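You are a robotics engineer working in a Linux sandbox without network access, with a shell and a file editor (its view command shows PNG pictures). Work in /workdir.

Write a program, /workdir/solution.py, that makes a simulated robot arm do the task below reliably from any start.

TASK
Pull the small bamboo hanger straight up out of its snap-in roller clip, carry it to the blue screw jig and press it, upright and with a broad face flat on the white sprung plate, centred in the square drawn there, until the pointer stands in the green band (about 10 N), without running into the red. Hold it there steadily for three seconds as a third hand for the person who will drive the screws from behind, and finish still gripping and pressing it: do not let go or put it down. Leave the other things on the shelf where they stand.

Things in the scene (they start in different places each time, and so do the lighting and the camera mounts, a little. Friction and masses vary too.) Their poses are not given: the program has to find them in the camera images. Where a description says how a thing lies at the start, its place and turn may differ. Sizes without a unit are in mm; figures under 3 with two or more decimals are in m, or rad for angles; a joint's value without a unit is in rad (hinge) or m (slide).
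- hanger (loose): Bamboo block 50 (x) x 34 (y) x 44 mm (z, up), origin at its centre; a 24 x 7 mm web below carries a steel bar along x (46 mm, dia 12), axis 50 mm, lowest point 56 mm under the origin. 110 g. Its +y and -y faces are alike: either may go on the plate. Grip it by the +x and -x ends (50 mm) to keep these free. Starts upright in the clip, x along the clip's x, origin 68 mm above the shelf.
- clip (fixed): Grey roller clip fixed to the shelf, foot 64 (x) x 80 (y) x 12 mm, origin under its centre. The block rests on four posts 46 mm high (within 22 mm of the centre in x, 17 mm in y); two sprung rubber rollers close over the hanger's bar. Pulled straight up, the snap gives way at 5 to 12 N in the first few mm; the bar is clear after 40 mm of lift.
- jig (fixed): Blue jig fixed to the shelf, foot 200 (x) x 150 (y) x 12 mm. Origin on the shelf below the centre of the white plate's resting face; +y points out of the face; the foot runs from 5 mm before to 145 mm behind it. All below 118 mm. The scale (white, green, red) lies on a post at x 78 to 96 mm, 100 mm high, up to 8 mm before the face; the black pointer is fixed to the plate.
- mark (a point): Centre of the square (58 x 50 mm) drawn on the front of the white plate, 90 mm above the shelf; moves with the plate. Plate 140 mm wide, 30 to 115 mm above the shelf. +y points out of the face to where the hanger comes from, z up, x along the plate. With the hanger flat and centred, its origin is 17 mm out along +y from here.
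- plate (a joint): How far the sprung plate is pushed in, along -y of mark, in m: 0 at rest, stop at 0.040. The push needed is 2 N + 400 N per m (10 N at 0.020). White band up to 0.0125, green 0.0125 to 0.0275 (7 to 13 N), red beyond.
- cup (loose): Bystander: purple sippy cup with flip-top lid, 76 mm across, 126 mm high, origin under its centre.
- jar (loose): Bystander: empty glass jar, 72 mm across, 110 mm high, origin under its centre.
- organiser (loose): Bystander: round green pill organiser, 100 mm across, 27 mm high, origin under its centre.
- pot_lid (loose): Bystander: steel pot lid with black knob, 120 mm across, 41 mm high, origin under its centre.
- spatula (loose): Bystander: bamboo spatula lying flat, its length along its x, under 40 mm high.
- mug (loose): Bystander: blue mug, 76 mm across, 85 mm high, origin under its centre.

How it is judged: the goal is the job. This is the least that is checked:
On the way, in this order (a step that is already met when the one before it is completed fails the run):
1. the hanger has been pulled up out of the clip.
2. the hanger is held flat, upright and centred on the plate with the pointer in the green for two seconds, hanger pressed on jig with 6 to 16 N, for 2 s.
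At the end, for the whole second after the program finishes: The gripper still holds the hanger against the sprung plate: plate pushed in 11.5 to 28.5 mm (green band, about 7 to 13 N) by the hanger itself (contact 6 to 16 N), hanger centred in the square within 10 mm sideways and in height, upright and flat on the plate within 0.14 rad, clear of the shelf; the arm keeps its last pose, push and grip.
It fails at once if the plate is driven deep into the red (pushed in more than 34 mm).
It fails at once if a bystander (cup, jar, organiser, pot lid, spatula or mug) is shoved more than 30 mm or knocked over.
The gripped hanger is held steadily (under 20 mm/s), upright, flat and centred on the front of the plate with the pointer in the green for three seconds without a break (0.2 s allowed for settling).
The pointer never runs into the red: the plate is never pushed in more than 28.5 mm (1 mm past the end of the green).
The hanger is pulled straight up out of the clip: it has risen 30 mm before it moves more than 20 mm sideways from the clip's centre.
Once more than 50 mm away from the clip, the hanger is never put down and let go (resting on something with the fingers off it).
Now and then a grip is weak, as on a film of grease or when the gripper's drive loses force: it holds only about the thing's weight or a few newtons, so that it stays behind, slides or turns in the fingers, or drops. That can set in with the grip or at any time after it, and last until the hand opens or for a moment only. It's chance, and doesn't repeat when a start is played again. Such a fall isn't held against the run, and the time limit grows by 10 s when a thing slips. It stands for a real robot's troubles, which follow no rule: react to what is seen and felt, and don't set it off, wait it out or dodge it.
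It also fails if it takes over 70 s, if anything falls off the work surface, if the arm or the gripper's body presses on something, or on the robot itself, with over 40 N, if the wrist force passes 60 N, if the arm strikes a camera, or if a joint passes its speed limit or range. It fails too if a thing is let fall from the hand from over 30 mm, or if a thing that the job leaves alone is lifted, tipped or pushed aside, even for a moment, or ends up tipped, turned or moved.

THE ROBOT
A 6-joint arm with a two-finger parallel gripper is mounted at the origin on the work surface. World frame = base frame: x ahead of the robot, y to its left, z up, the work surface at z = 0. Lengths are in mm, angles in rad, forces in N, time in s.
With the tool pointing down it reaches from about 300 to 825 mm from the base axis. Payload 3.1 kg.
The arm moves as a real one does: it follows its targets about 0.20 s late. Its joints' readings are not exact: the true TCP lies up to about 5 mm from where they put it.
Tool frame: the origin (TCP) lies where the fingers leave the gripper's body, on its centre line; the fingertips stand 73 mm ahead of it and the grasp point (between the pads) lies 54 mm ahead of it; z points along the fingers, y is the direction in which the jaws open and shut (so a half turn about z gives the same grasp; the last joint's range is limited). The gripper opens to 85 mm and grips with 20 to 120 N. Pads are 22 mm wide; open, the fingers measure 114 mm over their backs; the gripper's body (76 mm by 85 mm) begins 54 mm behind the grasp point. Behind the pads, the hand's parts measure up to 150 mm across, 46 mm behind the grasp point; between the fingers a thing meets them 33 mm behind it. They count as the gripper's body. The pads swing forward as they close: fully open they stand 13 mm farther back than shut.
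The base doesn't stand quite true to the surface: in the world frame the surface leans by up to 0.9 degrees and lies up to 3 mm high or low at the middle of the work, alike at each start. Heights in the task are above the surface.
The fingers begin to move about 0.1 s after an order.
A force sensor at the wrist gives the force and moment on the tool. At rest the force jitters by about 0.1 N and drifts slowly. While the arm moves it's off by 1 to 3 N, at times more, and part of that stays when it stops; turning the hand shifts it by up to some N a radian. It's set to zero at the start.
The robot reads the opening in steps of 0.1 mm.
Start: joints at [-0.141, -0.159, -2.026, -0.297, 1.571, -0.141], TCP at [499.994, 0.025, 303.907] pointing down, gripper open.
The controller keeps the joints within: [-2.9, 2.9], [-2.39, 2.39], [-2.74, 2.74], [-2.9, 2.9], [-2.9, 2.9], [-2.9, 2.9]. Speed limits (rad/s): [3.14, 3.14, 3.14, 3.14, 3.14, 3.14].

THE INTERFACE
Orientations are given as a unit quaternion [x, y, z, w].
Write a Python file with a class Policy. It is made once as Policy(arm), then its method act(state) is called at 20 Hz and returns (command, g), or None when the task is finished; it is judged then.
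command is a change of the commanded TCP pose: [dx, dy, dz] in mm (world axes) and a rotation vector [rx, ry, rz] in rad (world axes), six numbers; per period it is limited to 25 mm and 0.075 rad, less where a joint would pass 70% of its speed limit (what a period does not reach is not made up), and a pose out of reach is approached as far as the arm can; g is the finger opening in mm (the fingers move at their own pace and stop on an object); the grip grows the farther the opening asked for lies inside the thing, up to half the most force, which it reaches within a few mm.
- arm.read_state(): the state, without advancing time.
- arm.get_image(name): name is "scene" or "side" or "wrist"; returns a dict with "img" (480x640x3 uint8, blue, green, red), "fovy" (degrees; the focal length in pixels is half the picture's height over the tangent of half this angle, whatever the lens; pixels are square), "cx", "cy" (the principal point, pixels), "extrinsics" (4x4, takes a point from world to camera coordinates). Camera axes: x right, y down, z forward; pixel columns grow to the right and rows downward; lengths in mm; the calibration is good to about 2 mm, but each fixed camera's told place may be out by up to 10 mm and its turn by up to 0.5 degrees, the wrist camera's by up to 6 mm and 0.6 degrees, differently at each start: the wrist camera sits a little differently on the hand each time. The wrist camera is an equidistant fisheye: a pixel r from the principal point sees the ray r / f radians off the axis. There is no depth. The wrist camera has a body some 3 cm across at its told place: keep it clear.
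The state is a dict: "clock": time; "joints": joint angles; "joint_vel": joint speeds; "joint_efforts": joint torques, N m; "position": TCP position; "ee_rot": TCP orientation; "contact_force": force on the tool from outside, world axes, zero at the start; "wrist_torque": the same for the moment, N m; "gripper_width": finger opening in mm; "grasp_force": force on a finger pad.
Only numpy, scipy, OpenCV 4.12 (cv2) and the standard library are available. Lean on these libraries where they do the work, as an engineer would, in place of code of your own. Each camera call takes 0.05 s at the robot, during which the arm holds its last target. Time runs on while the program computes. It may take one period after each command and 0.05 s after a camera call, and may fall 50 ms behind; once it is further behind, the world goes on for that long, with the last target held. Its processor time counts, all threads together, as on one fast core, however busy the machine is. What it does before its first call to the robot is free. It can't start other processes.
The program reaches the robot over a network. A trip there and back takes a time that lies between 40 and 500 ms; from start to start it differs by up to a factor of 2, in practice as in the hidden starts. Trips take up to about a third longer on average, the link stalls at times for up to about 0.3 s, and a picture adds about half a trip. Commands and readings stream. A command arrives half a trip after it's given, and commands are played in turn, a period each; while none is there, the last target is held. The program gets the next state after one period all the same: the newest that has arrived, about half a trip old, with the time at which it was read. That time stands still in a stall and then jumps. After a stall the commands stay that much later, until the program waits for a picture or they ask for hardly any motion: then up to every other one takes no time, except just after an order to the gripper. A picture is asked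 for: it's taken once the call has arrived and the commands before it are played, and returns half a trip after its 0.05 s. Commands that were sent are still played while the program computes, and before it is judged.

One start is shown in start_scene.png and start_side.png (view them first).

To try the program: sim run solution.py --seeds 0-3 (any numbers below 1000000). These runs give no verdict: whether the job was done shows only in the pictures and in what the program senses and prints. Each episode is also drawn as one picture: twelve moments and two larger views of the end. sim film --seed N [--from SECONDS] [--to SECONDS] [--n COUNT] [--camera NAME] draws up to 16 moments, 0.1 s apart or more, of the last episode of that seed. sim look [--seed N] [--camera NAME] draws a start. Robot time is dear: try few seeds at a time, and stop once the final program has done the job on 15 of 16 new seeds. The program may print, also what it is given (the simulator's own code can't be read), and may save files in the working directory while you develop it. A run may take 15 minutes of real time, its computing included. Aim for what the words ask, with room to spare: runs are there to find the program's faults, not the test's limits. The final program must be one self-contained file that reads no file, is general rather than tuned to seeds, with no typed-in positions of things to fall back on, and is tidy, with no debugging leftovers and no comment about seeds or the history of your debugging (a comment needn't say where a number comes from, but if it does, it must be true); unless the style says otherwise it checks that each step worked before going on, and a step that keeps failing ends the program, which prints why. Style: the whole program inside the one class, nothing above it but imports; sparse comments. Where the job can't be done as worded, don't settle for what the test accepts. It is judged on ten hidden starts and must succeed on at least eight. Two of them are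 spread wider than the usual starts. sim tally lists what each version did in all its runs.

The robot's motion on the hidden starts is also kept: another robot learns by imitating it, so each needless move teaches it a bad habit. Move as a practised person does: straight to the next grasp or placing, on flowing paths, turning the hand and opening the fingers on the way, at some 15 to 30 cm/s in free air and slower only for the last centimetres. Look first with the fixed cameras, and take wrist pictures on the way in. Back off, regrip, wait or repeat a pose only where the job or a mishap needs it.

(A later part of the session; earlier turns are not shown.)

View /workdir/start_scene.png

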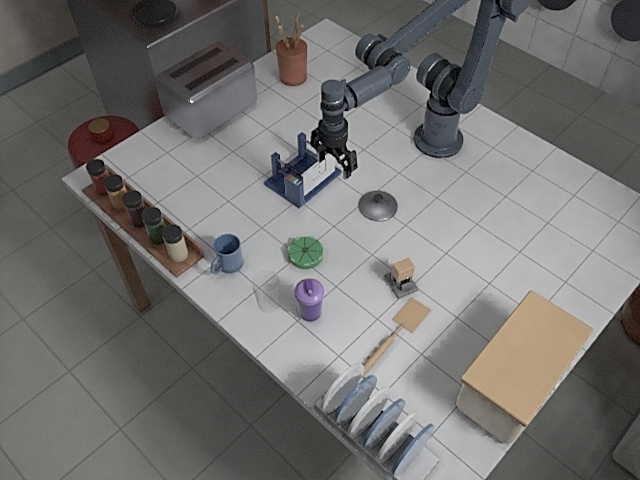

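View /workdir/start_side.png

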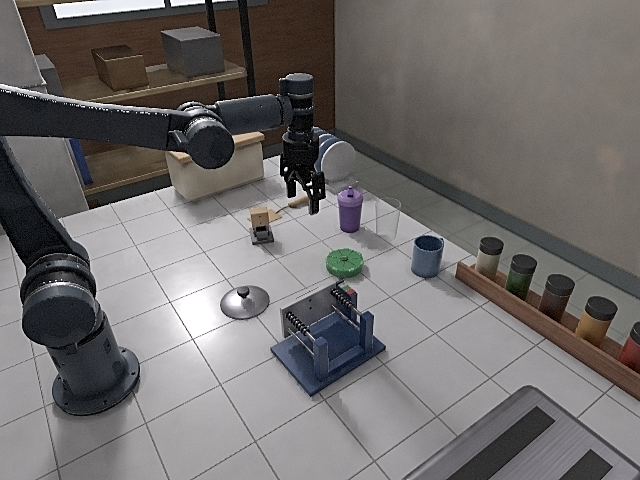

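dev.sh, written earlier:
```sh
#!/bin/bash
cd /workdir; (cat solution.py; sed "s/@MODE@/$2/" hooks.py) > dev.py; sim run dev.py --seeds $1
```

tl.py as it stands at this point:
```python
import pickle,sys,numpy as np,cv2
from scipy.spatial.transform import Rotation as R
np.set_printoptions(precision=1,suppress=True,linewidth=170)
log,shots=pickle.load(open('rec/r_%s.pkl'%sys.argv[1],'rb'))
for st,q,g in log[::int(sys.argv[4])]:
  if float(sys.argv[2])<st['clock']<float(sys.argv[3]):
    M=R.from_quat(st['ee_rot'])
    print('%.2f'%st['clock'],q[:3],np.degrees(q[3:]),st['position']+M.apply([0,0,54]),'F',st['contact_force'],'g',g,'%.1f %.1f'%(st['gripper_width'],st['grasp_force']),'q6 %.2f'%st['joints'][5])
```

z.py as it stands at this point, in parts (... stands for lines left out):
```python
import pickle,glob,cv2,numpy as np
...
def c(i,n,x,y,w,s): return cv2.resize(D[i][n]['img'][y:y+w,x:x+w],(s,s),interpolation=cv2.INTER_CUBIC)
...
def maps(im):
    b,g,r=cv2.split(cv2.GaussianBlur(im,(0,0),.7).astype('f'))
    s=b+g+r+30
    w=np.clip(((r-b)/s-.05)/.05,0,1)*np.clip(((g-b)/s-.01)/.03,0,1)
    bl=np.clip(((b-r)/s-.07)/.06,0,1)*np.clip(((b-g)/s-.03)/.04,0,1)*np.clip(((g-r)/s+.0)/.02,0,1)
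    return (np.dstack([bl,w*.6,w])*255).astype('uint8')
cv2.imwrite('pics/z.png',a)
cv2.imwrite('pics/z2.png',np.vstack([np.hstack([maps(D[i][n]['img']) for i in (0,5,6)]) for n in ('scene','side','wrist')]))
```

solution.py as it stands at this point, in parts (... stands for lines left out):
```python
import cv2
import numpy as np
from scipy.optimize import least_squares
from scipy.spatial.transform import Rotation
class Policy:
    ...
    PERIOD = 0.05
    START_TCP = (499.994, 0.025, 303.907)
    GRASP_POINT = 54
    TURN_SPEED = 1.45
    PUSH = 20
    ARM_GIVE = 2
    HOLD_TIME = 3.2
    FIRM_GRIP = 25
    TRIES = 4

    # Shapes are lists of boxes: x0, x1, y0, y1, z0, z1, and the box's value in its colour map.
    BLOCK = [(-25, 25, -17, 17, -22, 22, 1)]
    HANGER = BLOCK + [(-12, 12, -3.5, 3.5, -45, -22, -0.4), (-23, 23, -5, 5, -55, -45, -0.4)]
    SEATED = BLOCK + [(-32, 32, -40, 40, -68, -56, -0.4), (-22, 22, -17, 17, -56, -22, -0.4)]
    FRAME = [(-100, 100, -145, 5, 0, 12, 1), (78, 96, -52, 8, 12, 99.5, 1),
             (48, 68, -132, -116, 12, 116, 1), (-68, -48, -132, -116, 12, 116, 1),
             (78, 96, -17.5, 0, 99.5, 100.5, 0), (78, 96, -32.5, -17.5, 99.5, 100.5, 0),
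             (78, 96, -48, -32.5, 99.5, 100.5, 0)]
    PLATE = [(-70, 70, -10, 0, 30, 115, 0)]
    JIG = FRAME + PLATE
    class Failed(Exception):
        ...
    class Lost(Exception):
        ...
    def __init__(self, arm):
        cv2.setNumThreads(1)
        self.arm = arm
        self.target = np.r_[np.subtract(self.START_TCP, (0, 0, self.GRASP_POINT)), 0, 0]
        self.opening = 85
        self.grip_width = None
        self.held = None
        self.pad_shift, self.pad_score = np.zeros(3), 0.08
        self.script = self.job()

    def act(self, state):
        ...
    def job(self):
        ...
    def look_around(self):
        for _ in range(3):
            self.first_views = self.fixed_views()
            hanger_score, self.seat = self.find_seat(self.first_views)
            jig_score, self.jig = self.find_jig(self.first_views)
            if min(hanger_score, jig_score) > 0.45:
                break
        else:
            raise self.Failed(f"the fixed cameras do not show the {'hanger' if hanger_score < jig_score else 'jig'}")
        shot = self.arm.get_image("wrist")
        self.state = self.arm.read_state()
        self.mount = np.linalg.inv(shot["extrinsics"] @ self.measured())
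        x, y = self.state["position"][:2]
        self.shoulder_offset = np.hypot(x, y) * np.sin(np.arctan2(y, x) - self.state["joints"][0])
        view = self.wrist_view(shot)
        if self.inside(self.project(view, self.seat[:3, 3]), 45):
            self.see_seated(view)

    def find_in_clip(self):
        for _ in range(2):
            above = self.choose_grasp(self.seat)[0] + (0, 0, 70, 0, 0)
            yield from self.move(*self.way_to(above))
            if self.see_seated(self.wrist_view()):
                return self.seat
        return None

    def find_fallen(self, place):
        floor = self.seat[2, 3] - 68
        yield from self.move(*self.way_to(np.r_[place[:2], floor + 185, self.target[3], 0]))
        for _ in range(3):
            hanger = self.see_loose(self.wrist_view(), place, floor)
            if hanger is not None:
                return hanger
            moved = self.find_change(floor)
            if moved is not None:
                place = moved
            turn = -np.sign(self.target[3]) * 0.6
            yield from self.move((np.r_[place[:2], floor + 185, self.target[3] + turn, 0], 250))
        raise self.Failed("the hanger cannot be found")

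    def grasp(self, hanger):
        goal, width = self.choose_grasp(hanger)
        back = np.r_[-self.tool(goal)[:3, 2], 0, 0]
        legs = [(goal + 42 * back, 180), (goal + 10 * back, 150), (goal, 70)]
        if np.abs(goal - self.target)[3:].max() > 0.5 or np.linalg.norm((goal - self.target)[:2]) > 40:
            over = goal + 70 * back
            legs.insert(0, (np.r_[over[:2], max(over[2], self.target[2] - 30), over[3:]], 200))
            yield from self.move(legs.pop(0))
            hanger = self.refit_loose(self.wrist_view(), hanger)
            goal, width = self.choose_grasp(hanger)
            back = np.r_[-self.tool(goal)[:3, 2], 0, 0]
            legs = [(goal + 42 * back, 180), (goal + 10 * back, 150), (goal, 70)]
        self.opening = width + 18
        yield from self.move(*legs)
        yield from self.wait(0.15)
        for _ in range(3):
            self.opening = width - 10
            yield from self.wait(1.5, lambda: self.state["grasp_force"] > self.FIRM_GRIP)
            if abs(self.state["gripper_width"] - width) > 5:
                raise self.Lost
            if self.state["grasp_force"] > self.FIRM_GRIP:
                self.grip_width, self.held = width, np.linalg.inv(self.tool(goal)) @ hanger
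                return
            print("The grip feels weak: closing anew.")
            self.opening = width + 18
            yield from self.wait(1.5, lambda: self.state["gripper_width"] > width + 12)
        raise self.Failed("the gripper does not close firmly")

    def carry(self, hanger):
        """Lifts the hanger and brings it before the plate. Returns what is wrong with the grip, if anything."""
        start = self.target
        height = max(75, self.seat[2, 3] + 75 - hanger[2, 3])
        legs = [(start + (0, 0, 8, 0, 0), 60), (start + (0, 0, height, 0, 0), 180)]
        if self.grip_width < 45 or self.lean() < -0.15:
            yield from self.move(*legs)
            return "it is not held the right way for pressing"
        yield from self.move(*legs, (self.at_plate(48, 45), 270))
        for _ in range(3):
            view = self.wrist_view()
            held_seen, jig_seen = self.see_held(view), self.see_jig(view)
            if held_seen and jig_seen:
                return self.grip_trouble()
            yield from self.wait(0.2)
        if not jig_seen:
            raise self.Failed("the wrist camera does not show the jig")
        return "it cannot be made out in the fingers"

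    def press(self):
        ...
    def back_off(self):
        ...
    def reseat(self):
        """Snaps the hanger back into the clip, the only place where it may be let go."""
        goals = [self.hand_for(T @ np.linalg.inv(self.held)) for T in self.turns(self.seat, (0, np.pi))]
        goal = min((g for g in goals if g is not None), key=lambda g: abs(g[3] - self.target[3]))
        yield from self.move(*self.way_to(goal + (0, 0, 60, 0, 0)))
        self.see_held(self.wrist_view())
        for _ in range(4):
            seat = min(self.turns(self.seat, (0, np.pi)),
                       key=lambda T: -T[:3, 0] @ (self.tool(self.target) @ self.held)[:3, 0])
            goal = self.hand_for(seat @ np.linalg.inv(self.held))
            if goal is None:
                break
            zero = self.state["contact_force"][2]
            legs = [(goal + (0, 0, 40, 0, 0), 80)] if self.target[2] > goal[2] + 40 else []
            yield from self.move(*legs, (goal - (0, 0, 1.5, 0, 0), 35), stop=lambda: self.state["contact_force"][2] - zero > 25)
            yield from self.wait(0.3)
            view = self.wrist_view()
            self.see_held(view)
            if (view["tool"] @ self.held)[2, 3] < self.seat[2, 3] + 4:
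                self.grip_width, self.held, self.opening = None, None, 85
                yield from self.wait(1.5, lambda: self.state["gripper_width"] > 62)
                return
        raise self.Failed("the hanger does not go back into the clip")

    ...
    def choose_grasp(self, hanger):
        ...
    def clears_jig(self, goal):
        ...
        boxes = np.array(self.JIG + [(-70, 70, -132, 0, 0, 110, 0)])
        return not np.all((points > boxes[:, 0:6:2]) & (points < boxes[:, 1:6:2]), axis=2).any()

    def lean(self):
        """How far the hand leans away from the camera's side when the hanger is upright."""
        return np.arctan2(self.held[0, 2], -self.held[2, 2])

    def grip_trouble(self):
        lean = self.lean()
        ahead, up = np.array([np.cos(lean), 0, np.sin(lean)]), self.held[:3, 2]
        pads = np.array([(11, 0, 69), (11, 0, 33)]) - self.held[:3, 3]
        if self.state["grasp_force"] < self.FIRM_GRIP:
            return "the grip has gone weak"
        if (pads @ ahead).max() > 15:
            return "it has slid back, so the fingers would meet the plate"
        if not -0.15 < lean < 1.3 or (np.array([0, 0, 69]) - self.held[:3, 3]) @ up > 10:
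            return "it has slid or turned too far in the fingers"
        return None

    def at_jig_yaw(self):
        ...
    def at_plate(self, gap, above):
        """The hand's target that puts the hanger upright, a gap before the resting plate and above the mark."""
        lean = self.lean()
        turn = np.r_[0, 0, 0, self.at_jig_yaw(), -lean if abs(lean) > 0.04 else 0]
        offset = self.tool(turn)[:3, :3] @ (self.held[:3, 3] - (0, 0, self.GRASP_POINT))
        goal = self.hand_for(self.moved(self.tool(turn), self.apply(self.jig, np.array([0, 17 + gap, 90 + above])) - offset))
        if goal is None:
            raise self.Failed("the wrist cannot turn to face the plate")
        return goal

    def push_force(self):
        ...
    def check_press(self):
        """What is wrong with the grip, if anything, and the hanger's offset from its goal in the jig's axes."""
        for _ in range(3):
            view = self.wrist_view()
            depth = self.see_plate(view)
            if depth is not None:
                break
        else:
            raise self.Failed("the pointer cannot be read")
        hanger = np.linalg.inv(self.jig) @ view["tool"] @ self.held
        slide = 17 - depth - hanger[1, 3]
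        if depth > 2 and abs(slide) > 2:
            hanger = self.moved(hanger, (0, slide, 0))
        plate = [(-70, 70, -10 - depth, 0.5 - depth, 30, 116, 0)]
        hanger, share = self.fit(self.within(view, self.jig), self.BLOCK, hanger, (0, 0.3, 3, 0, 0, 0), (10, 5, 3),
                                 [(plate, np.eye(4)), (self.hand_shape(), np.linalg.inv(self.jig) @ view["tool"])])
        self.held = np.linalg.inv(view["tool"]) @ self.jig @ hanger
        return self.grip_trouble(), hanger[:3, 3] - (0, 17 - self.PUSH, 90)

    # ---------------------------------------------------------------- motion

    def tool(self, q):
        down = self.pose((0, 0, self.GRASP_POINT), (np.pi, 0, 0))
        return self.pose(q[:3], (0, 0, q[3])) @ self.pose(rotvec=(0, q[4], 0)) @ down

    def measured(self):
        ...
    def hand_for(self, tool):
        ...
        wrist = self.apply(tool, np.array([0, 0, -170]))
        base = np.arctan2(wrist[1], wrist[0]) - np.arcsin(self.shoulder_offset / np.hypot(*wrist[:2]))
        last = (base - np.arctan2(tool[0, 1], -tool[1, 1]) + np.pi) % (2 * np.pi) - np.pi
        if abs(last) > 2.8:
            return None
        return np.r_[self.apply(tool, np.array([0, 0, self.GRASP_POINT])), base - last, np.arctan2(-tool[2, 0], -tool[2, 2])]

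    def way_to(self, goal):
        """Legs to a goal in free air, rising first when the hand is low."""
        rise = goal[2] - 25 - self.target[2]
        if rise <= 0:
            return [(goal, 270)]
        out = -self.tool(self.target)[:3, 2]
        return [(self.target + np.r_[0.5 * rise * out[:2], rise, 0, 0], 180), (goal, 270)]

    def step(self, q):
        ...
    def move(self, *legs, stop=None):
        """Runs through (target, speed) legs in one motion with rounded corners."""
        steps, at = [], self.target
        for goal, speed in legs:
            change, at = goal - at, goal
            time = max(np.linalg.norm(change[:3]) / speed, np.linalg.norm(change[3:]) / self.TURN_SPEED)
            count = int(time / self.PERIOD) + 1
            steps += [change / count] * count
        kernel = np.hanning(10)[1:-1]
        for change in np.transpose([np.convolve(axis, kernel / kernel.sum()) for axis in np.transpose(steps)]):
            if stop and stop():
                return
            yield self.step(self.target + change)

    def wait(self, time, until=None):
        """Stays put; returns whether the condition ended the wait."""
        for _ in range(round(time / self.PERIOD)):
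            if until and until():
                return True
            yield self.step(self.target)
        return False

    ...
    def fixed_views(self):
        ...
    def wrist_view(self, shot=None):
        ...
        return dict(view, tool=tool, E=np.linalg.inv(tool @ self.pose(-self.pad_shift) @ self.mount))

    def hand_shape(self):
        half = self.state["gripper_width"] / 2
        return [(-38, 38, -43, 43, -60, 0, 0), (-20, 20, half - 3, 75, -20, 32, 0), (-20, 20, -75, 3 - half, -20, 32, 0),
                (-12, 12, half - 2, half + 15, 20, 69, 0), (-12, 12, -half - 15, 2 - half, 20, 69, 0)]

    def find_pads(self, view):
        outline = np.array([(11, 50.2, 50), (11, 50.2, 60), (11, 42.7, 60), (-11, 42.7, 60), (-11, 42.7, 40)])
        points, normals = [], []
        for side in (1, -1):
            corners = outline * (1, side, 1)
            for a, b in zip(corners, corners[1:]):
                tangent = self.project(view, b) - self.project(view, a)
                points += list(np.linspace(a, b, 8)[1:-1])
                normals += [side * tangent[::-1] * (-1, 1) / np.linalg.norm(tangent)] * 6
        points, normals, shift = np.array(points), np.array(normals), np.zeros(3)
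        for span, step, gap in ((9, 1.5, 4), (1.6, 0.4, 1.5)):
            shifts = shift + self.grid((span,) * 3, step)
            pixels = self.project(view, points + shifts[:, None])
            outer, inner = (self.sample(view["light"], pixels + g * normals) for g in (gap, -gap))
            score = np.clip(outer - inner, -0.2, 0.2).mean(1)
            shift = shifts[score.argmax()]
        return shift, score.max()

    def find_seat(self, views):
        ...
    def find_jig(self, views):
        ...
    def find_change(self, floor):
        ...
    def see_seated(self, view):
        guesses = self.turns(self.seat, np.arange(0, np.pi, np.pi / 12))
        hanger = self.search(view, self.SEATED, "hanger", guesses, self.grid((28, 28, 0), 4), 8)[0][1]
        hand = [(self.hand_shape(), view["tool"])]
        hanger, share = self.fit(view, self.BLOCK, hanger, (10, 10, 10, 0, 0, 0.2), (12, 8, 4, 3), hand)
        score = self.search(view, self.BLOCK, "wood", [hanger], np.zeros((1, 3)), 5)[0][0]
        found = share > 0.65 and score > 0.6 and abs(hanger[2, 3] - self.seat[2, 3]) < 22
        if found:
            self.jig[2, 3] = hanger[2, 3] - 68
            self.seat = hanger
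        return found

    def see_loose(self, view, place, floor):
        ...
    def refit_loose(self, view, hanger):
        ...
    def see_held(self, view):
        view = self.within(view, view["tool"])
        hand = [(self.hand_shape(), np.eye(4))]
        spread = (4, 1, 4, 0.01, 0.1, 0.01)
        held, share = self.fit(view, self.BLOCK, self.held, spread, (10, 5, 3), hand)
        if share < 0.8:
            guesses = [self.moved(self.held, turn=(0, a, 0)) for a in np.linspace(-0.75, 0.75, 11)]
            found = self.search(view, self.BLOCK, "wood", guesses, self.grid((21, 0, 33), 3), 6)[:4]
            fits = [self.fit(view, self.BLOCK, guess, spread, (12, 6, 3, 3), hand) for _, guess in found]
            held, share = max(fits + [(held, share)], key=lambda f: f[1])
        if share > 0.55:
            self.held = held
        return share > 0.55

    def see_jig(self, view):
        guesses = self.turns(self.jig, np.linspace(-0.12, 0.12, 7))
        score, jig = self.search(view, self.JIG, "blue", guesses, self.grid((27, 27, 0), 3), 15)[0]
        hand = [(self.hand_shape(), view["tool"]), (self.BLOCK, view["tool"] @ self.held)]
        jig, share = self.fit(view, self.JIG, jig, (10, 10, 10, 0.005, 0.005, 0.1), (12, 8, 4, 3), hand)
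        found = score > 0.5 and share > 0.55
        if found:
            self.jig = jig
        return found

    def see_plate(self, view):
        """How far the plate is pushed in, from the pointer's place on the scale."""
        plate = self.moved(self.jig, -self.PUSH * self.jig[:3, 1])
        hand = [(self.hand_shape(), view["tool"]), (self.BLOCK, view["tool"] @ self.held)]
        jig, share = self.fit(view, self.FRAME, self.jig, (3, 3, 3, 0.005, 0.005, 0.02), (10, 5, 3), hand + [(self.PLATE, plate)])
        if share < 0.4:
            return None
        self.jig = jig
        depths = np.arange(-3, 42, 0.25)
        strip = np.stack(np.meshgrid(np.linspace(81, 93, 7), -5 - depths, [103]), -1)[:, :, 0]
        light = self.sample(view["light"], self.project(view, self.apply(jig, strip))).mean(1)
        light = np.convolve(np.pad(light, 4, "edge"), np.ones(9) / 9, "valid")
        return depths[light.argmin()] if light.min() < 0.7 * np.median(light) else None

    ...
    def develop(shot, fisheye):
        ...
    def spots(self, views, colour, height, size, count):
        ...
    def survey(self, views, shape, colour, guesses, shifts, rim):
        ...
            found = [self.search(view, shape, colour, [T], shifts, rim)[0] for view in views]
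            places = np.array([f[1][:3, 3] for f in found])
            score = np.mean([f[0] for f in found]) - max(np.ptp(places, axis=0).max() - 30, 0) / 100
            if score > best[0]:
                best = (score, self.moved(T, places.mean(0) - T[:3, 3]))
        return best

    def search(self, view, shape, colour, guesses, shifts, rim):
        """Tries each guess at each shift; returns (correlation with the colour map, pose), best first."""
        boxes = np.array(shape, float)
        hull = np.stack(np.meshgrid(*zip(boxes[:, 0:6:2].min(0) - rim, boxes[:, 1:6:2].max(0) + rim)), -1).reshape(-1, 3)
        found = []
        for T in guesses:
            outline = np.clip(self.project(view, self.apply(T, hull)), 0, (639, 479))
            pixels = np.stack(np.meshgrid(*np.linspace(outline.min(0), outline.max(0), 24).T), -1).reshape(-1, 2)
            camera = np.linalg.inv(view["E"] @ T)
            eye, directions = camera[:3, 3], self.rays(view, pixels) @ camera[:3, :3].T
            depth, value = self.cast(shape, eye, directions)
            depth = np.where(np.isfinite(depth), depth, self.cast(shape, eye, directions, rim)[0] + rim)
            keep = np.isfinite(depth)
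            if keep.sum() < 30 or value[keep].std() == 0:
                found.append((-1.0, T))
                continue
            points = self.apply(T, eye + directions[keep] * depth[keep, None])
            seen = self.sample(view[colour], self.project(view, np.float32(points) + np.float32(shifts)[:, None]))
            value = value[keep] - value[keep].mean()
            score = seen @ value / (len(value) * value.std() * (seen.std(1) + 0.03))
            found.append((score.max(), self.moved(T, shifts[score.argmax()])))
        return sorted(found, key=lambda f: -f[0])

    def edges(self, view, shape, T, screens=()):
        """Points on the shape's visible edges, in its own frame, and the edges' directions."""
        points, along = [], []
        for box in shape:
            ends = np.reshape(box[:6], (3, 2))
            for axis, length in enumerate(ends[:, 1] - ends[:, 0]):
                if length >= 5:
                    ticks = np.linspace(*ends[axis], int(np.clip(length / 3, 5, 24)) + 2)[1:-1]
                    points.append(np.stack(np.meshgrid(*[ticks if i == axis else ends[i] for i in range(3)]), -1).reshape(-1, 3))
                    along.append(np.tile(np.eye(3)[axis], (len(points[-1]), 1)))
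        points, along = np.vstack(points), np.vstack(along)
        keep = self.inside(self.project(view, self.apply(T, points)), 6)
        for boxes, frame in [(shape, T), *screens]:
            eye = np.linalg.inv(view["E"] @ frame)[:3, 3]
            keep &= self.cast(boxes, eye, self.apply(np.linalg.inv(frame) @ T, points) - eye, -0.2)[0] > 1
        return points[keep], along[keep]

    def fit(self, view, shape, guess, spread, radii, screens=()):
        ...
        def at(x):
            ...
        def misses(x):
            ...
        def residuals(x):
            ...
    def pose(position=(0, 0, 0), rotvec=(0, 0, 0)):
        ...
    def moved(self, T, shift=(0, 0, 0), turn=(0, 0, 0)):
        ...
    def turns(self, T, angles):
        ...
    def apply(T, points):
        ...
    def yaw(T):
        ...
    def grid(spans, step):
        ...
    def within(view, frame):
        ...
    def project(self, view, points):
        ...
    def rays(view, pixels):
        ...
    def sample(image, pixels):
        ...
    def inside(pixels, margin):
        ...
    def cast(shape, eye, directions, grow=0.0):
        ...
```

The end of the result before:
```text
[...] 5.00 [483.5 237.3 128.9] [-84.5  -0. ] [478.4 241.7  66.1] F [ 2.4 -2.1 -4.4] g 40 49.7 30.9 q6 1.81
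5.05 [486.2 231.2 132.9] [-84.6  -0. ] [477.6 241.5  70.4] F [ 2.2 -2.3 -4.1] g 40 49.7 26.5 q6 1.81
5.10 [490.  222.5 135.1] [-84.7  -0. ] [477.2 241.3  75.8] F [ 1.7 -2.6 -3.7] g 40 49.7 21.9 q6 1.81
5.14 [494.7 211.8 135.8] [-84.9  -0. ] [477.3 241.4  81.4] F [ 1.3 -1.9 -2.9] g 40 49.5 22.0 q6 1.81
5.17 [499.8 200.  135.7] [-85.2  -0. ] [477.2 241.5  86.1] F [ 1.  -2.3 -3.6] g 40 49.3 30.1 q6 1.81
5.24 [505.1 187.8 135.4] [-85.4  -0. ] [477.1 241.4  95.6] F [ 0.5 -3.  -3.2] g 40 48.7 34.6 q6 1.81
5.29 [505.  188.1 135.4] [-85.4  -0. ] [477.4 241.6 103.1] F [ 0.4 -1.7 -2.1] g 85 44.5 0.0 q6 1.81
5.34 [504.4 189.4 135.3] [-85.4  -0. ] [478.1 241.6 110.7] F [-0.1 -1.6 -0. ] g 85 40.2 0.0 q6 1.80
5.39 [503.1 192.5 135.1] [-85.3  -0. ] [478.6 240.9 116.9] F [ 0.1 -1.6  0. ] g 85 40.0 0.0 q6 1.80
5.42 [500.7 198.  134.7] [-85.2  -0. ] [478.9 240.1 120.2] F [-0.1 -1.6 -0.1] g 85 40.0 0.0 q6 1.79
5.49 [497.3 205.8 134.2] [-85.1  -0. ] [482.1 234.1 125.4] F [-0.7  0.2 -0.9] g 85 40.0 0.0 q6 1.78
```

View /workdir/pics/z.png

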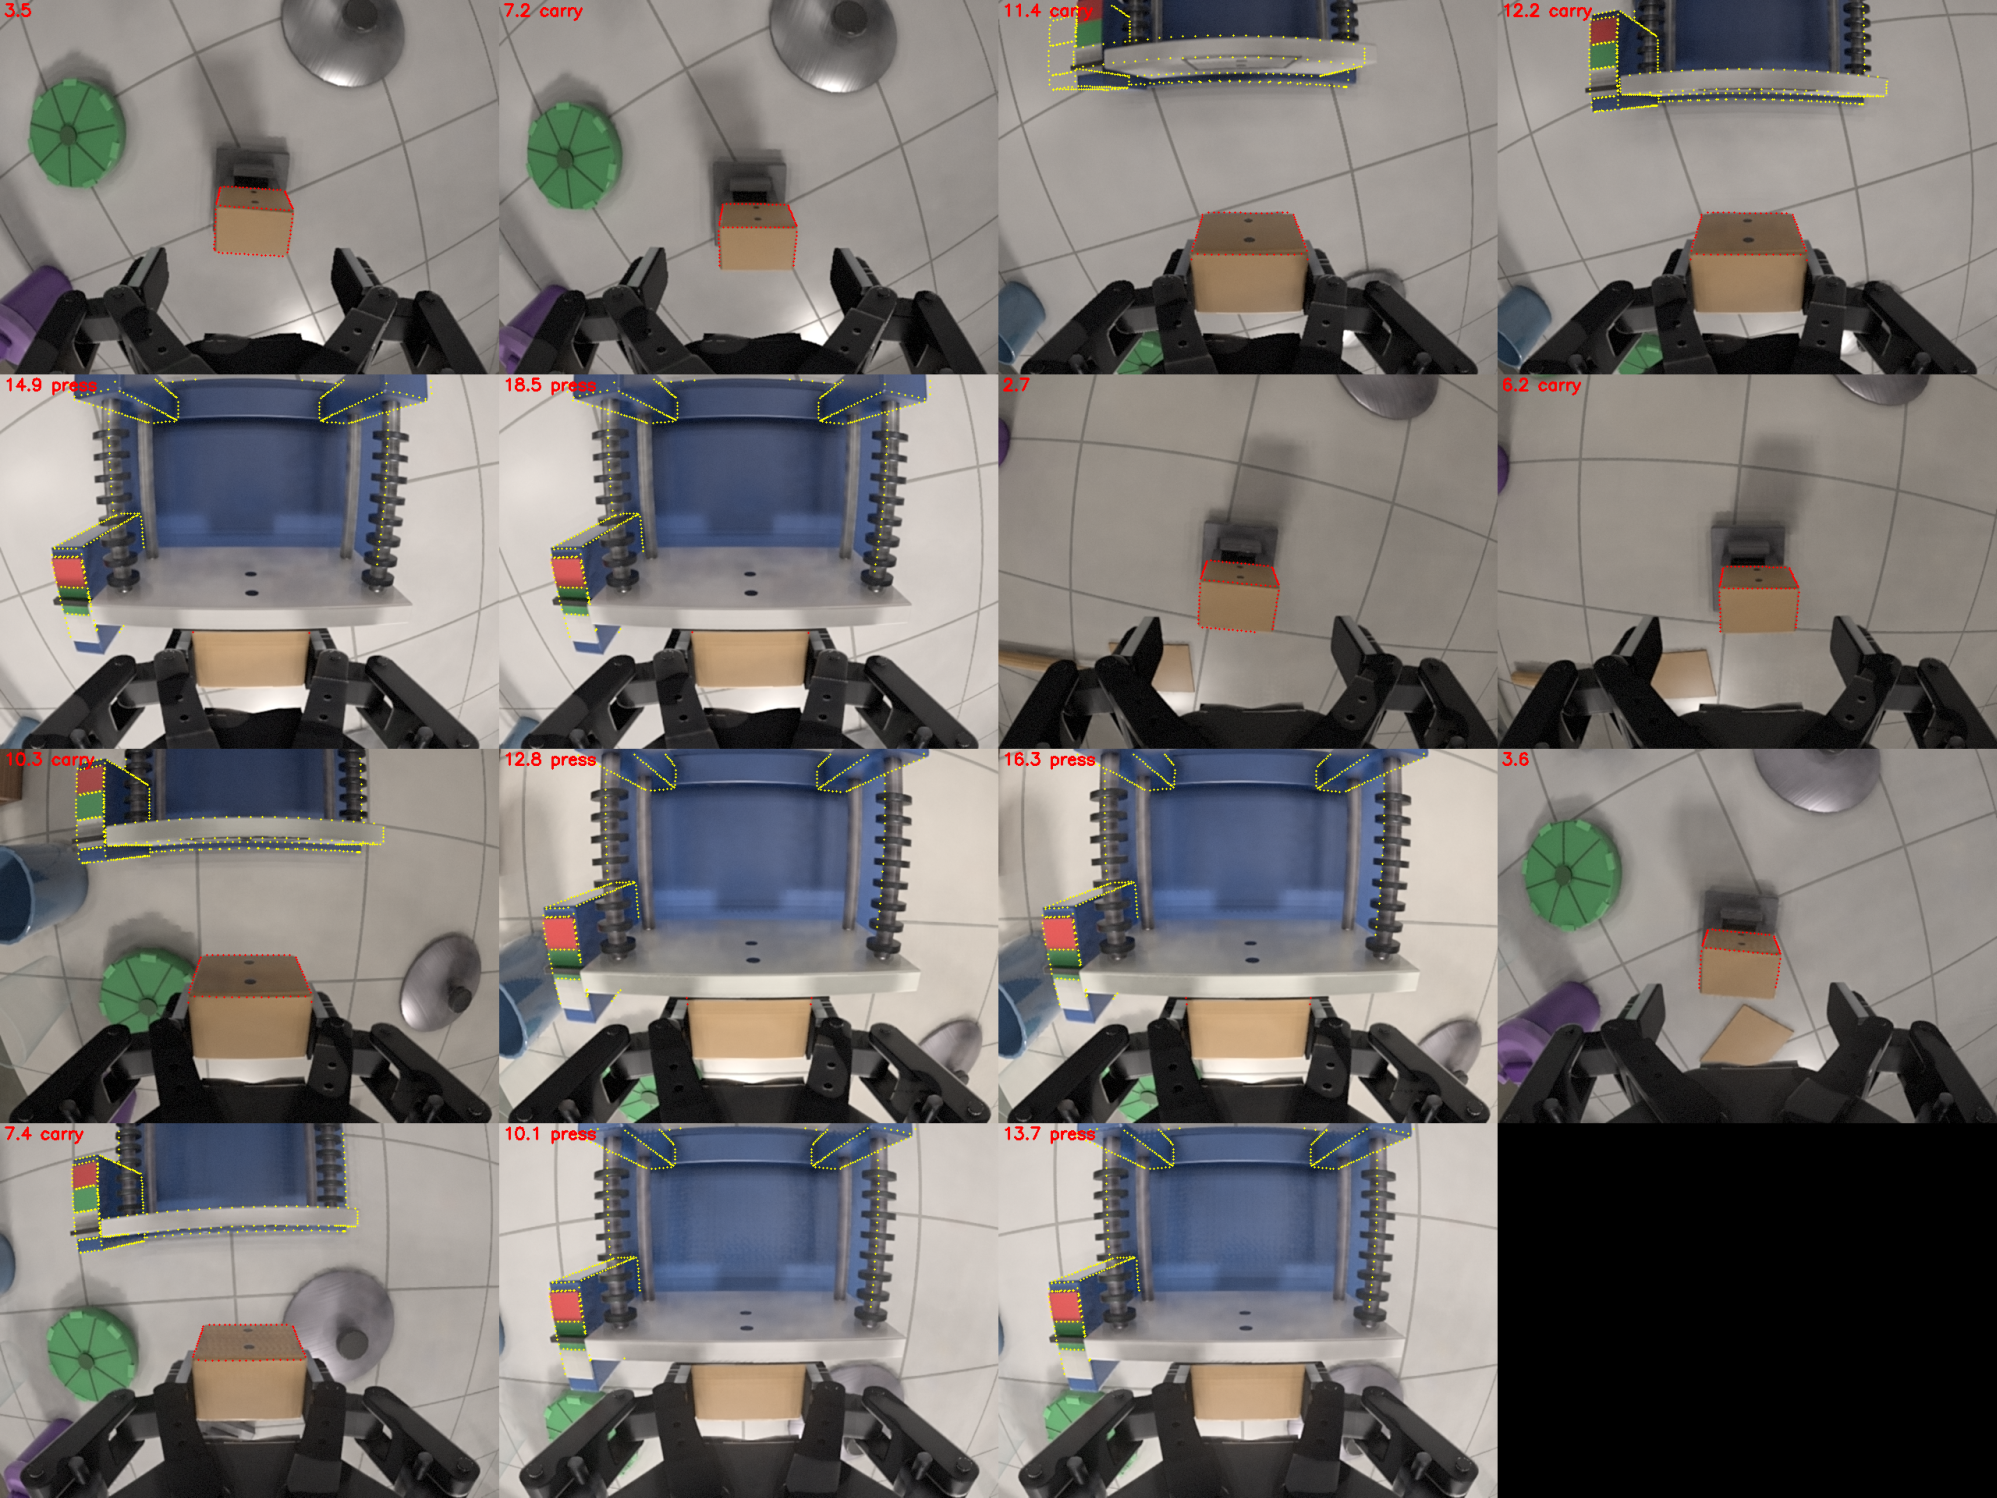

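```bash
cd /workdir; sed -i 's/return \[(-38, 38, -43, 43, -60, 0, 0), (-20, 20, half - 3, 75, -20, 32, 0), (-20, 20, -75, 3 - half, -20, 32, 0),/return [(-38, 38, -43, 43, -60, -34, 0), (-18, 18, half - 4, 75, -20, 26, 0), (-18, 18, -75, 4 - half, -20, 26, 0),/' solution.py
cat > t2.py <<'E'
import pickle,sys,numpy as np,cv2
from solution import *
np.set_printoptions(precision=1,suppress=True,linewidth=170)
P=Policy(None);ims=[]
def draw(im,v,shape,T,scr=(),col=(0,0,255)):
    p,_=P.edges(v,shape,T,scr)
    for q in P.project(v,P.apply(T,p)): cv2.circle(im,tuple(np.round((q+.5)*3-.5).astype(int)),1,col,-1)
for f in ('505_135','481_246','530_174'):
    log,shots=pickle.load(open('rec/r_%s.pkl'%f,'rb'))
    s=[s for s in shots if s['phase']=='carry'][-1]; v=dict(P.develop(s['shot'],True),E=s['E'],tool=s['tool']);P.state=s['state'];P.held=s['held']
    print(P.see_held(v),P.held[:3,3],np.degrees(P.lean()))
    s=[s for s in shots if s['phase']=='press'][0]; v=dict(P.develop(s['shot'],True),E=s['E'],tool=s['tool']);P.jig=s['jig']
    d=P.see_plate(v);w=P.within(v,P.jig);T=np.linalg.inv(P.jig)@v['tool'];hand=[(P.hand_shape(),T)]
    pl,q=P.fit(w,P.PLATE,P.pose((0,-d,0)),(0,4,0,0,0,0),(12,6,3),hand)
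    pl2,q2=P.fit(w,P.PLATE,P.pose((0,-d,0)),(4,4,4,0,0,.02),(12,6,3),hand)
    print('pointer',d,'plate',pl[:3,3],q,pl2[:3,3],q2,'hanger',(T@P.held)[:3,3]-(0,17,0),'tool tilt',np.degrees(T[:3,2]))
    im=cv2.resize(s['shot']['img'],None,fx=3,fy=3,interpolation=cv2.INTER_CUBIC);draw(im,w,P.PLATE,pl);draw(im,w,P.BLOCK,T@P.held,hand,(255,0,0));draw(im,w,P.FRAME,np.eye(4),hand,(0,255,255));ims.append(im[620:1320,100:1700])
cv2.imwrite('pics/z.png',np.vstack(ims[:2]))
E
python3 t2.py
```

View /workdir/pics/z.png

```text
True [ 1.9 -0.  65. ] -2.7762922803791428
pointer 22.5 plate [  0.  -21.2   0. ] 0.5692307692307692 [ -0.7 -21.7   0.5] 0.6615384615384615 hanger [ -1.2 -18.9  88.9] tool tilt [  0.2   3.1 -57.2]
True [ 1.9 -0.2 64.5] -2.2838811930565677
pointer 19.75 plate [  0.  -18.6   0. ] 0.7076923076923077 [ -0.9 -19.    0.6] 0.7538461538461538 hanger [ -0.4 -17.   87.4] tool tilt [ -0.4   0.6 -57.3]
True [ 2.  -0.  63.6] -1.3962845690814096
pointer 20.75 plate [  0.  -19.5   0. ] 0.6 [ -0.8 -19.7   0.9] 0.6846153846153846 hanger [ -2.  -17.8  85.4] tool tilt [ -0.4   0.7 -57.3]
```

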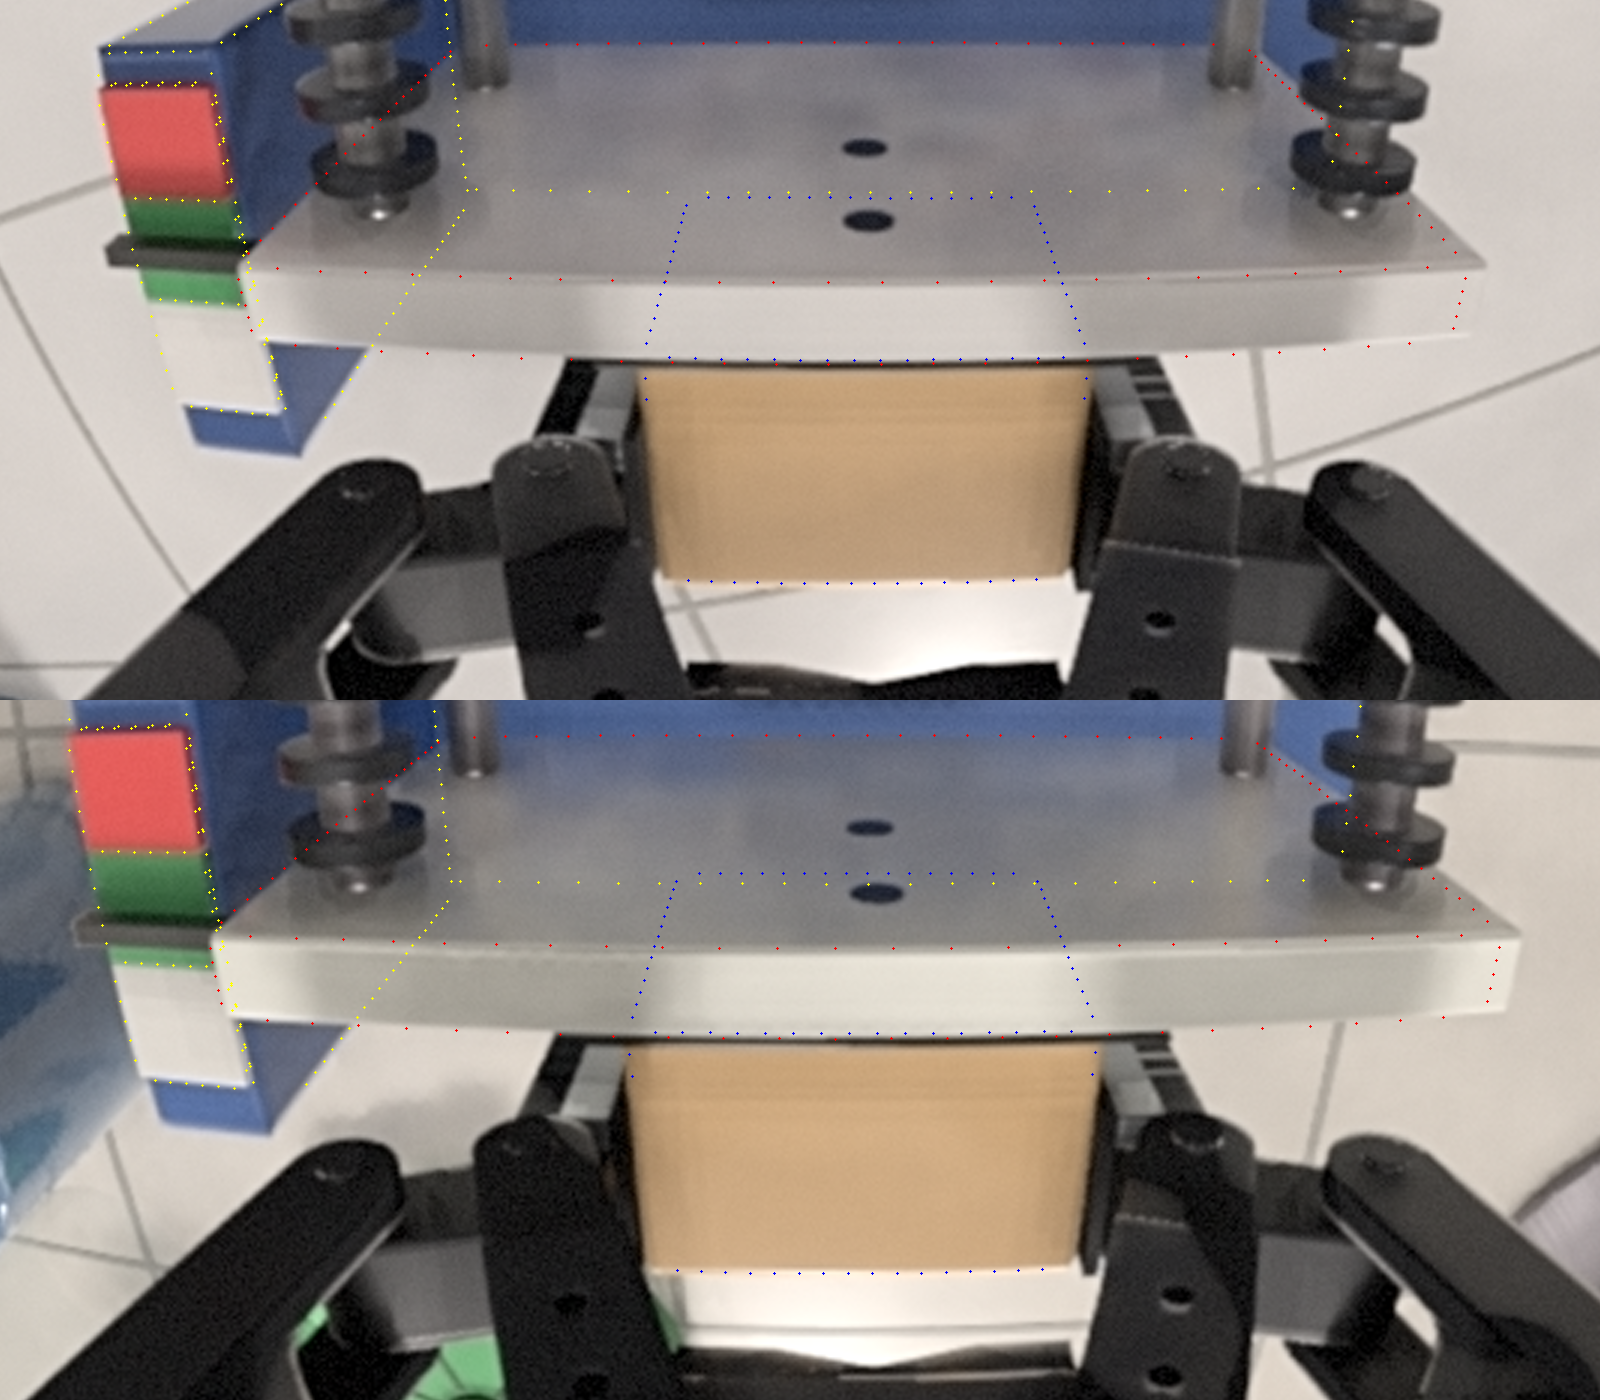

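```bash
cd /workdir; cat > t3.py <<'E'
import pickle,sys,numpy as np,cv2
from solution import *
np.set_printoptions(precision=1,suppress=True,linewidth=170)
P=Policy(None)
for f in ('516','518'):
    log,shots=pickle.load(open('rec/p_%s.pkl'%f,'rb'))
    for n,s,st,mount,shift in shots:
        v=P.develop(s,True);T=np.linalg.inv(mount@v['E']);v['E']=np.linalg.inv(T@P.pose(-shift)@mount);v['tool']=T;P.state=st
        if n in('open','closed','look','look2'):
            P.held=P.pose((0,0,57))@np.array([[0,1,0,0],[1,0,0,0],[0,0,-1,0],[0,0,0,1.]])
            print(n,P.see_held(v),P.held[:3,3],np.degrees(P.lean()).round(1),(T@P.held)[:3,3])
E
python3 t3.py
```

```text
open True [-0.4  0.4 56.4] -0.6 [526.6 129.8  56.6]
closed True [-0.6 -0.3 56.2] -0.6 [527.5 129.3  56.4]
look True [ 1.2 -0.  54.2] -3.1 [ 630.3 -119.9  132.2]
look2 True [ 0.9 -0.  54.8] -3.3 [ 636.4 -128.4  129. ]
open True [-4.5 -0.1 56.3] 1.0 [510.5 205.6  56.8]
closed True [-0.8 -0.3 55.8] 0.7 [511.1 206.1  56.6]
look True [-0.5 -0.3 54.2] 0.3 [ 528.9 -133.1  131.9]
look2 True [-0.5 -0.3 54.2] 0.4 [ 529.9 -144.2  129.8]
```

```bash
cd /workdir; python3 - <<'E'
s=open('solution.py').read()
def rep(a,b,n=1):
    global s
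    assert s.count(a)>=1,a
    s=s.replace(a,b)
def between(a,b,new):
    global s
    i=s.index(a);j=s.index(b,i);s=s[:i]+new+s[j:]
rep('    FIRM_GRIP = 25\n','    FIRM_GRIP = 45\n')
rep('        self.held = None\n        self.pad','        self.held = None\n        self.clip = None\n        self.pad')
rep('''        if self.inside(self.project(view, self.seat[:3, 3]), 45):
            self.see_seated(view)
''','''        rough = self.seat
        if self.inside(self.project(view, rough[:3, 3]), 45) and self.see_seated(view):
            self.jig = self.moved(self.jig, self.seat[:3, 3] - rough[:3, 3])
        if self.inside(self.project(view, self.jig[:3, 3]), 45):
            self.see_jig(view)
''')
rep('''            if self.see_seated(self.wrist_view()):
                return self.seat
''','''            if self.see_seated(self.wrist_view()):
                if self.clip is None:
                    self.clip = self.seat
                return self.seat
''')
rep('''            self.jig[2, 3] = hanger[2, 3] - 68
''','')
between('    def grasp(self','        for _ in range(3):\n            self.opening = width - 10','''    def grasp(self, hanger):
        goal, width = self.choose_grasp(hanger)
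        self.opening = width + 18
        yield from self.move((self.short_of(goal, 42), 180), (self.short_of(goal, 10), 150), (goal, 70))
        yield from self.wait(0.15)
''')
rep('''            if hanger is not None:
                return hanger
            moved''','''            if hanger is not None:
                over = self.short_of(self.choose_grasp(hanger)[0], 85)
                yield from self.move((np.r_[over[:2], over[2] + 40, over[3:]], 250), (over, 150))
                return self.refit_loose(self.wrist_view(), hanger)
            moved''')
rep('''above = self.choose_grasp(self.seat)[0] + (0, 0, 70, 0, 0)
            yield from self.move(*self.way_to(above))''','''yield from self.move(*self.way_to(self.short_of(self.choose_grasp(self.seat)[0], 70)))''')
rep('''    def way_to(self''','''    def short_of(self, goal, distance):
        return goal - np.r_[distance * self.tool(goal)[:3, 2], 0, 0]

    def way_to(self''')
between('        start = self.target\n','        for _ in range(3):\n            view = self.wrist_view()\n            held_seen','''        start = self.target
        top = start + (0, 0, max(75, self.seat[2, 3] + 75 - hanger[2, 3]), 0, 0)
        legs = [(start + (0, 0, 8, 0, 0), 60), (top, 180)]
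        if self.grip_width < 45 or self.lean() < -0.15:
            yield from self.move(*legs)
            return "it is not held the right way for pressing"
        before = (self.at_plate(38, 45), 270)
        if (yield from self.move(*legs, before, stop=lambda: self.weak() and np.linalg.norm((self.target - top)[:2]) < 25)):
            yield from self.move((top, 120))
            yield from self.wait(0.3)
            trouble = self.grip_trouble() if self.see_held(self.wrist_view()) else "it cannot be made out in the fingers"
            if trouble:
                return trouble
            yield from self.move((self.at_plate(38, 45), 270))
''')
rep('''self.move(*legs, before, stop''','''self.move(*legs, (self.at_plate(38, 45), 270), stop''')
rep('''        before = (self.at_plate(38, 45), 270)
''','')
rep('''        """Runs through (target, speed) legs in one motion with rounded corners."""''','''        """Runs through (target, speed) legs in one motion with rounded corners; returns whether it was stopped."""''')
rep('''                return
            yield self.step(self.target + change)
''','''                return True
            yield self.step(self.target + change)
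        return False
''')
rep('''        if self.state["grasp_force"] < self.FIRM_GRIP:
            return "the''','''        if self.weak():
            return "the''')
rep('''    def grip_trouble''','''    def weak(self):
        return self.state["grasp_force"] < self.FIRM_GRIP

    def grip_trouble''')
rep('lambda: self.state["grasp_force"] > self.FIRM_GRIP)','lambda: not self.weak())')
rep('if self.state["grasp_force"] > self.FIRM_GRIP:','if not self.weak():')
rep('.max() > 15:','.max() > 13.5:')
rep('or (np.array([0, 0, 69]) - self.held[:3, 3]) @ up > 10:','or not -19 < ((0, 0, 69) - self.held[:3, 3]) @ up < 10:')
rep('abs(lean) > 0.04','abs(lean) > 0.06')
between('        hanger = np.linalg.inv(self.jig) @ view["tool"] @ self.held\n','    # ---------------------------------------------------------------- motion','''        tool = np.linalg.inv(self.jig) @ view["tool"]
        view, hanger = self.within(view, self.jig), tool @ self.held
        slide = 17 - depth - hanger[1, 3]
        screens = [(self.PLATE, self.pose((0, -depth, 0.5))), (self.hand_shape(), tool)]
        guesses = [self.moved(hanger, (0, slide * (slide > 1), z)) for z in range(-24, 13, 3)]
        score, hanger = self.search(view, self.BLOCK, "wood", guesses, np.zeros((1, 3)), 6, screens)[0]
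        if score < 0.5:
            return "it cannot be made out on the plate", None
        hanger = self.fit(view, self.BLOCK, hanger, (0, 0.1, 3, 0, 0, 0), (6, 3), screens)[0]
        self.held = np.linalg.inv(tool) @ hanger
        return self.grip_trouble(), np.array([hanger[0, 3], self.PUSH - depth, hanger[2, 3] - 90])

''')
rep('''        return depths[light.argmin()] if light.min() < 0.7 * np.median(light) else None
''','''        if light.min() > 0.7 * np.median(light):
            return None
        plate = self.pose((0, -depths[light.argmin()], 0))
        screens = [(shape, np.linalg.inv(jig) @ T) for shape, T in hand]
        return -self.fit(self.within(view, jig), self.PLATE, plate, (1, 2, 0.5, 0, 0, 0), (6, 3), screens)[0][1, 3]
''')
rep('-5 - depths, [103]','-5 - depths, [105]')
rep('def search(self, view, shape, colour, guesses, shifts, rim):','def search(self, view, shape, colour, guesses, shifts, rim, screens=()):')
rep('''            if keep.sum() < 30 or value[keep].std() == 0:
                found.append((-1.0, T))
                continue
            points = self.apply(T, eye + directions[keep] * depth[keep, None])
''','''            points, value = self.apply(T, eye + directions[keep] * depth[keep, None]), value[keep]
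            keep = self.in_sight(view, points, screens)
            points, value = points[keep], value[keep]
            if len(value) < 30 or np.ptp(value) == 0:
                found.append((-1.0, T))
                continue
''')
rep('value = value[keep] - value[keep].mean()','value = value - value.mean()')
between('        keep = self.inside(self.project(view, self.apply(T, points)), 6)','    def fit(','''        placed = self.apply(T, points)
        keep = self.inside(self.project(view, placed), 6) & self.in_sight(view, placed, [(shape, T), *screens])
        return points[keep], along[keep]

    def in_sight(self, view, points, screens):
        keep = np.ones(len(points), bool)
        for shape, T in screens:
            eye = np.linalg.inv(view["E"] @ T)[:3, 3]
            keep &= self.cast(shape, eye, self.apply(np.linalg.inv(T), points) - eye, -0.2)[0] > 1
        return keep

''')
between('    def see_jig','        jig, share = self.fit(view, self.JIG','''    def see_jig(self, view):
        hand, jig = self.hand_screens(view), self.jig
        for turn, spans, step in ((0.12, (25, 25, 10), 5), (0.04, (9, 9, 0), 3)):
            guesses = self.turns(jig, np.linspace(-turn, turn, 5))
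            score, jig = self.search(view, self.JIG, "blue", guesses, self.grid(spans, step), 15, hand)[0]
''')
rep('''        hand = [(self.hand_shape(), view["tool"]), (self.BLOCK, view["tool"] @ self.held)]
''','''        hand = self.hand_screens(view)
''')
rep('''    def find_pads''','''    def hand_screens(self, view):
        return [(self.hand_shape(), view["tool"])] + ([] if self.held is None else [(self.BLOCK, view["tool"] @ self.held)])

    def find_pads''')
rep('hand = [(self.hand_shape(), view["tool"])]\n','hand = self.hand_screens(view)\n')
rep('self.grid((21, 0, 33), 3), 6)','self.grid((21, 0, 33), 3), 6, hand)')
rep('for T in self.turns(self.seat, (0, np.pi))]','for T in self.turns(clip, (0, np.pi))]')
rep('min(self.turns(self.seat, (0, np.pi)),','min(self.turns(clip, (0, np.pi)),')
rep('''may be let go."""
''','''may be let go."""
        clip = self.seat if self.clip is None else self.clip
''')
rep('< self.seat[2, 3] + 4:','< clip[2, 3] + 4:')
open('solution.py','w').write(s)
E
./dev.sh 5-7 carry:20:4:58
```

```text
seed 5: ran (24.14 s, 1.12 s of it while the program computed)
  peaks (forces smoothed over 0.04 s; joint_speed as a share of its limit): {'wrist_N': 59.5, 'joint_speed': 0.55}
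  printed:
    1.3 seated True 0.97 [464.2 207.6  56.5] [165.6   0.    0. ]
    1.3 jig True 0.89 [ 391.3 -156.    -5.6] [-12.7  -0.1   0. ]
    1.3 tag 464_207 jig [ 391.3 -156.    -5.6] [-12.7  -0.1   0. ] pads [-1.6  3.1  6.1] 0.13
    3.4 seated True 0.75 [459.5 200.3  54.7] [162.9   0.    0. ]
    6.1 INJECT
    The hanger slipped out of the fingers.
    8.1 loose [455.4  32.9   2.5] [33.5  0.8 90.4]
    10.6 refit 0.94 [453.4  38.    7.9] [33.8 -0.2 91.5]
    15.0 held True 0.91 [ 2.3 -0.  58.1] was [ 2. -0. 61.] lean 43.5
    15.0 jig True 0.74 [ 389.3 -159.1   -7.8] [-13.2  -0.    0.1]
    Back to the clip for a new grip: it has slid back, so the fingers would meet the plate.
    17.1 held True 1.00 [ 2.  -0.2 58.4] was [ 2.3 -0.  58.1] lean 44.0
    19.5 held True 0.99 [ 2.1 -0.2 58.6] was [ 2.  -0.2 58.4] lean 43.7
    20.6 held True 0.99 [ 2.2 -0.2 58.5] was [ 2.1 -0.2 58.6] lean 43.7
    21.6 held True 0.99 [ 2.3 -0.2 58.5] was [ 2.2 -0.2 58.5] lean 43.6
    22.8 held True 0.99 [ 2.3 -0.2 58.4] was [ 2.3 -0.2 58.5] lean 43.6
    Stopped: the hanger does not go back into the clip
    22.8 end
seed 6: ran (43.36 s, 3.74 s of it while the program computed)
  peaks (forces smoothed over 0.04 s; joint_speed as a share of its limit): {'wrist_N': 26.21, 'joint_speed': 0.68}
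  printed:
    1.3 jig True 0.85 [ 432.3 -280.3   -9.8] [16.  -0.2 -0.1]
    1.3 tag 590_264 jig [ 432.3 -280.3   -9.8] [16.  -0.2 -0.1] pads [-1.9  1.9 -7.4] 0.19
    3.3 seated True 0.89 [580.1 257.3  54.7] [172.7   0.    0. ]
    6.0 INJECT
    The hanger slipped out of the fingers.
    8.0 loose [407.2  70.1   7.9] [-68.1  -1.7  62.3]
    10.5 refit 0.82 [415.6  71.7  10.6] [-68.5  -0.9  61.5]
    15.2 held True 0.82 [16.4  0.6 57.7] was [ 2. -0. 61.] lean 48.7
    15.2 jig True 0.76 [ 434.9 -282.7   -9.5] [15.8 -0.3  0.2]
    Back to the clip for a new grip: it has slid or turned too far in the fingers.
    18.3 held True 0.86 [16.4  0.5 57.5] was [16.4  0.6 57.7] lean 48.9
    20.8 held True 0.75 [20.7  0.5 57.6] was [16.4  0.5 57.5] lean 17.3
    22.4 held True 0.69 [16.   0.4 57.7] was [20.7  0.5 57.6] lean 47.6
    24.2 seated False 0.27 [580.1 257.3  54.7] [172.7   0.    0. ]
    25.0 seated False 0.31 [580.1 257.3  54.7] [172.7   0.    0. ]
    26.0 loose [594.8 346.1   6.9] [164.7  -2.2  65.5]
    30.3 refit 0.77 [594.5 342.6  13.1] [163.9  -0.8  77.1]
    The hanger slipped out of the fingers.
    34.8 loose [583.2 418.7  74.1] [  3.9 -11.9  85.6]
    39.2 refit 0.08 [583.2 418.7  74.1] [  3.9 -11.9  85.6]
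    The hanger slipped out of the fingers.
    Stopped: no lasting hold on the hanger in 4 tries
    41.8 end
seed 7: ran (32.12 s, 1.09 s of it while the program computed)
  peaks (forces smoothed over 0.04 s; joint_speed as a share of its limit): {'wrist_N': 54.72, 'joint_speed': 0.59}
  printed:
    1.0 jig True 0.87 [ 610.4 -282.    -8. ] [-9.8 -0.1 -0.1]
    1.0 tag 498_344 jig [ 610.4 -282.    -8. ] [-9.8 -0.1 -0.1] pads [-1.9 -1.5 -4.8] 0.20
    3.2 seated True 0.86 [504.9 339.4  53.3] [161.5   0.    0. ]
    5.8 INJECT
    The hanger slipped out of the fingers.
    7.6 loose [581.5 168.5   2.2] [42.3  0.5 82.7]
    10.0 refit 1.00 [576.9 171.5   9. ] [44.5  0.3 88.7]
    14.7 held True 0.91 [ 2.3 -0.3 58.7] was [ 2.  0. 61.] lean 46.4
    14.7 jig True 0.77 [ 610.6 -282.5   -4.7] [-10.3  -0.2   0.2]
    17.4 pointer 18.629602588245874 0.75 [ 612.7 -282.8   -5.8] [-11.1   0.1   0.1]
    17.4 check (None, array([-1.4,  1.4,  0.3])) 0.97 held [ 1.7 -0.3 59.3] F 9.7 grip 66
    20.9 pointer 18.650981728177275 0.71 [ 612.7 -283.2   -6.3] [-11.3   0.3  -0.1]
    20.9 check ('it has slid back, so the fingers would meet the plate', array([-1.8,  1.3,  8.2])) 0.46 held [ 7.  -0.3 54.2] F 9.7 grip 66
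    Backing off: it has slid back, so the fingers would meet the plate.
    22.5 held True 0.91 [ 2.3 -0.3 58.7] was [ 7.  -0.3 54.2] lean 46.3
    Back to the clip for a new grip: it has slid back, so the fingers would meet the plate.
    25.3 held True 0.99 [ 2.2 -0.3 58.6] was [ 2.3 -0.3 58.7] lean 46.5
    27.7 held True 0.99 [ 2.8 -0.3 58.6] was [ 2.2 -0.3 58.6] lean 45.6
    28.8 held True 1.00 [ 3.6 -0.3 58.5] was [ 2.8 -0.3 58.6] lean 44.0
    29.7 held True 1.00 [ 4.5 -0.4 58.2] was [ 3.6 -0.3 58.5] lean 42.3
    30.7 held True 0.98 [ 5.5 -0.4 57.9] was [ 4.5 -0.4 58.2] lean 40.6
    Stopped: the hanger does not go back into the clip
    30.7 end
seed 5 drawn, picture: /workdir/pics/film_18_5.png
seed 6 drawn, picture: /workdir/pics/film_18_6.png
seed 7 drawn, picture: /workdir/pics/film_18_7.png
3 run
```

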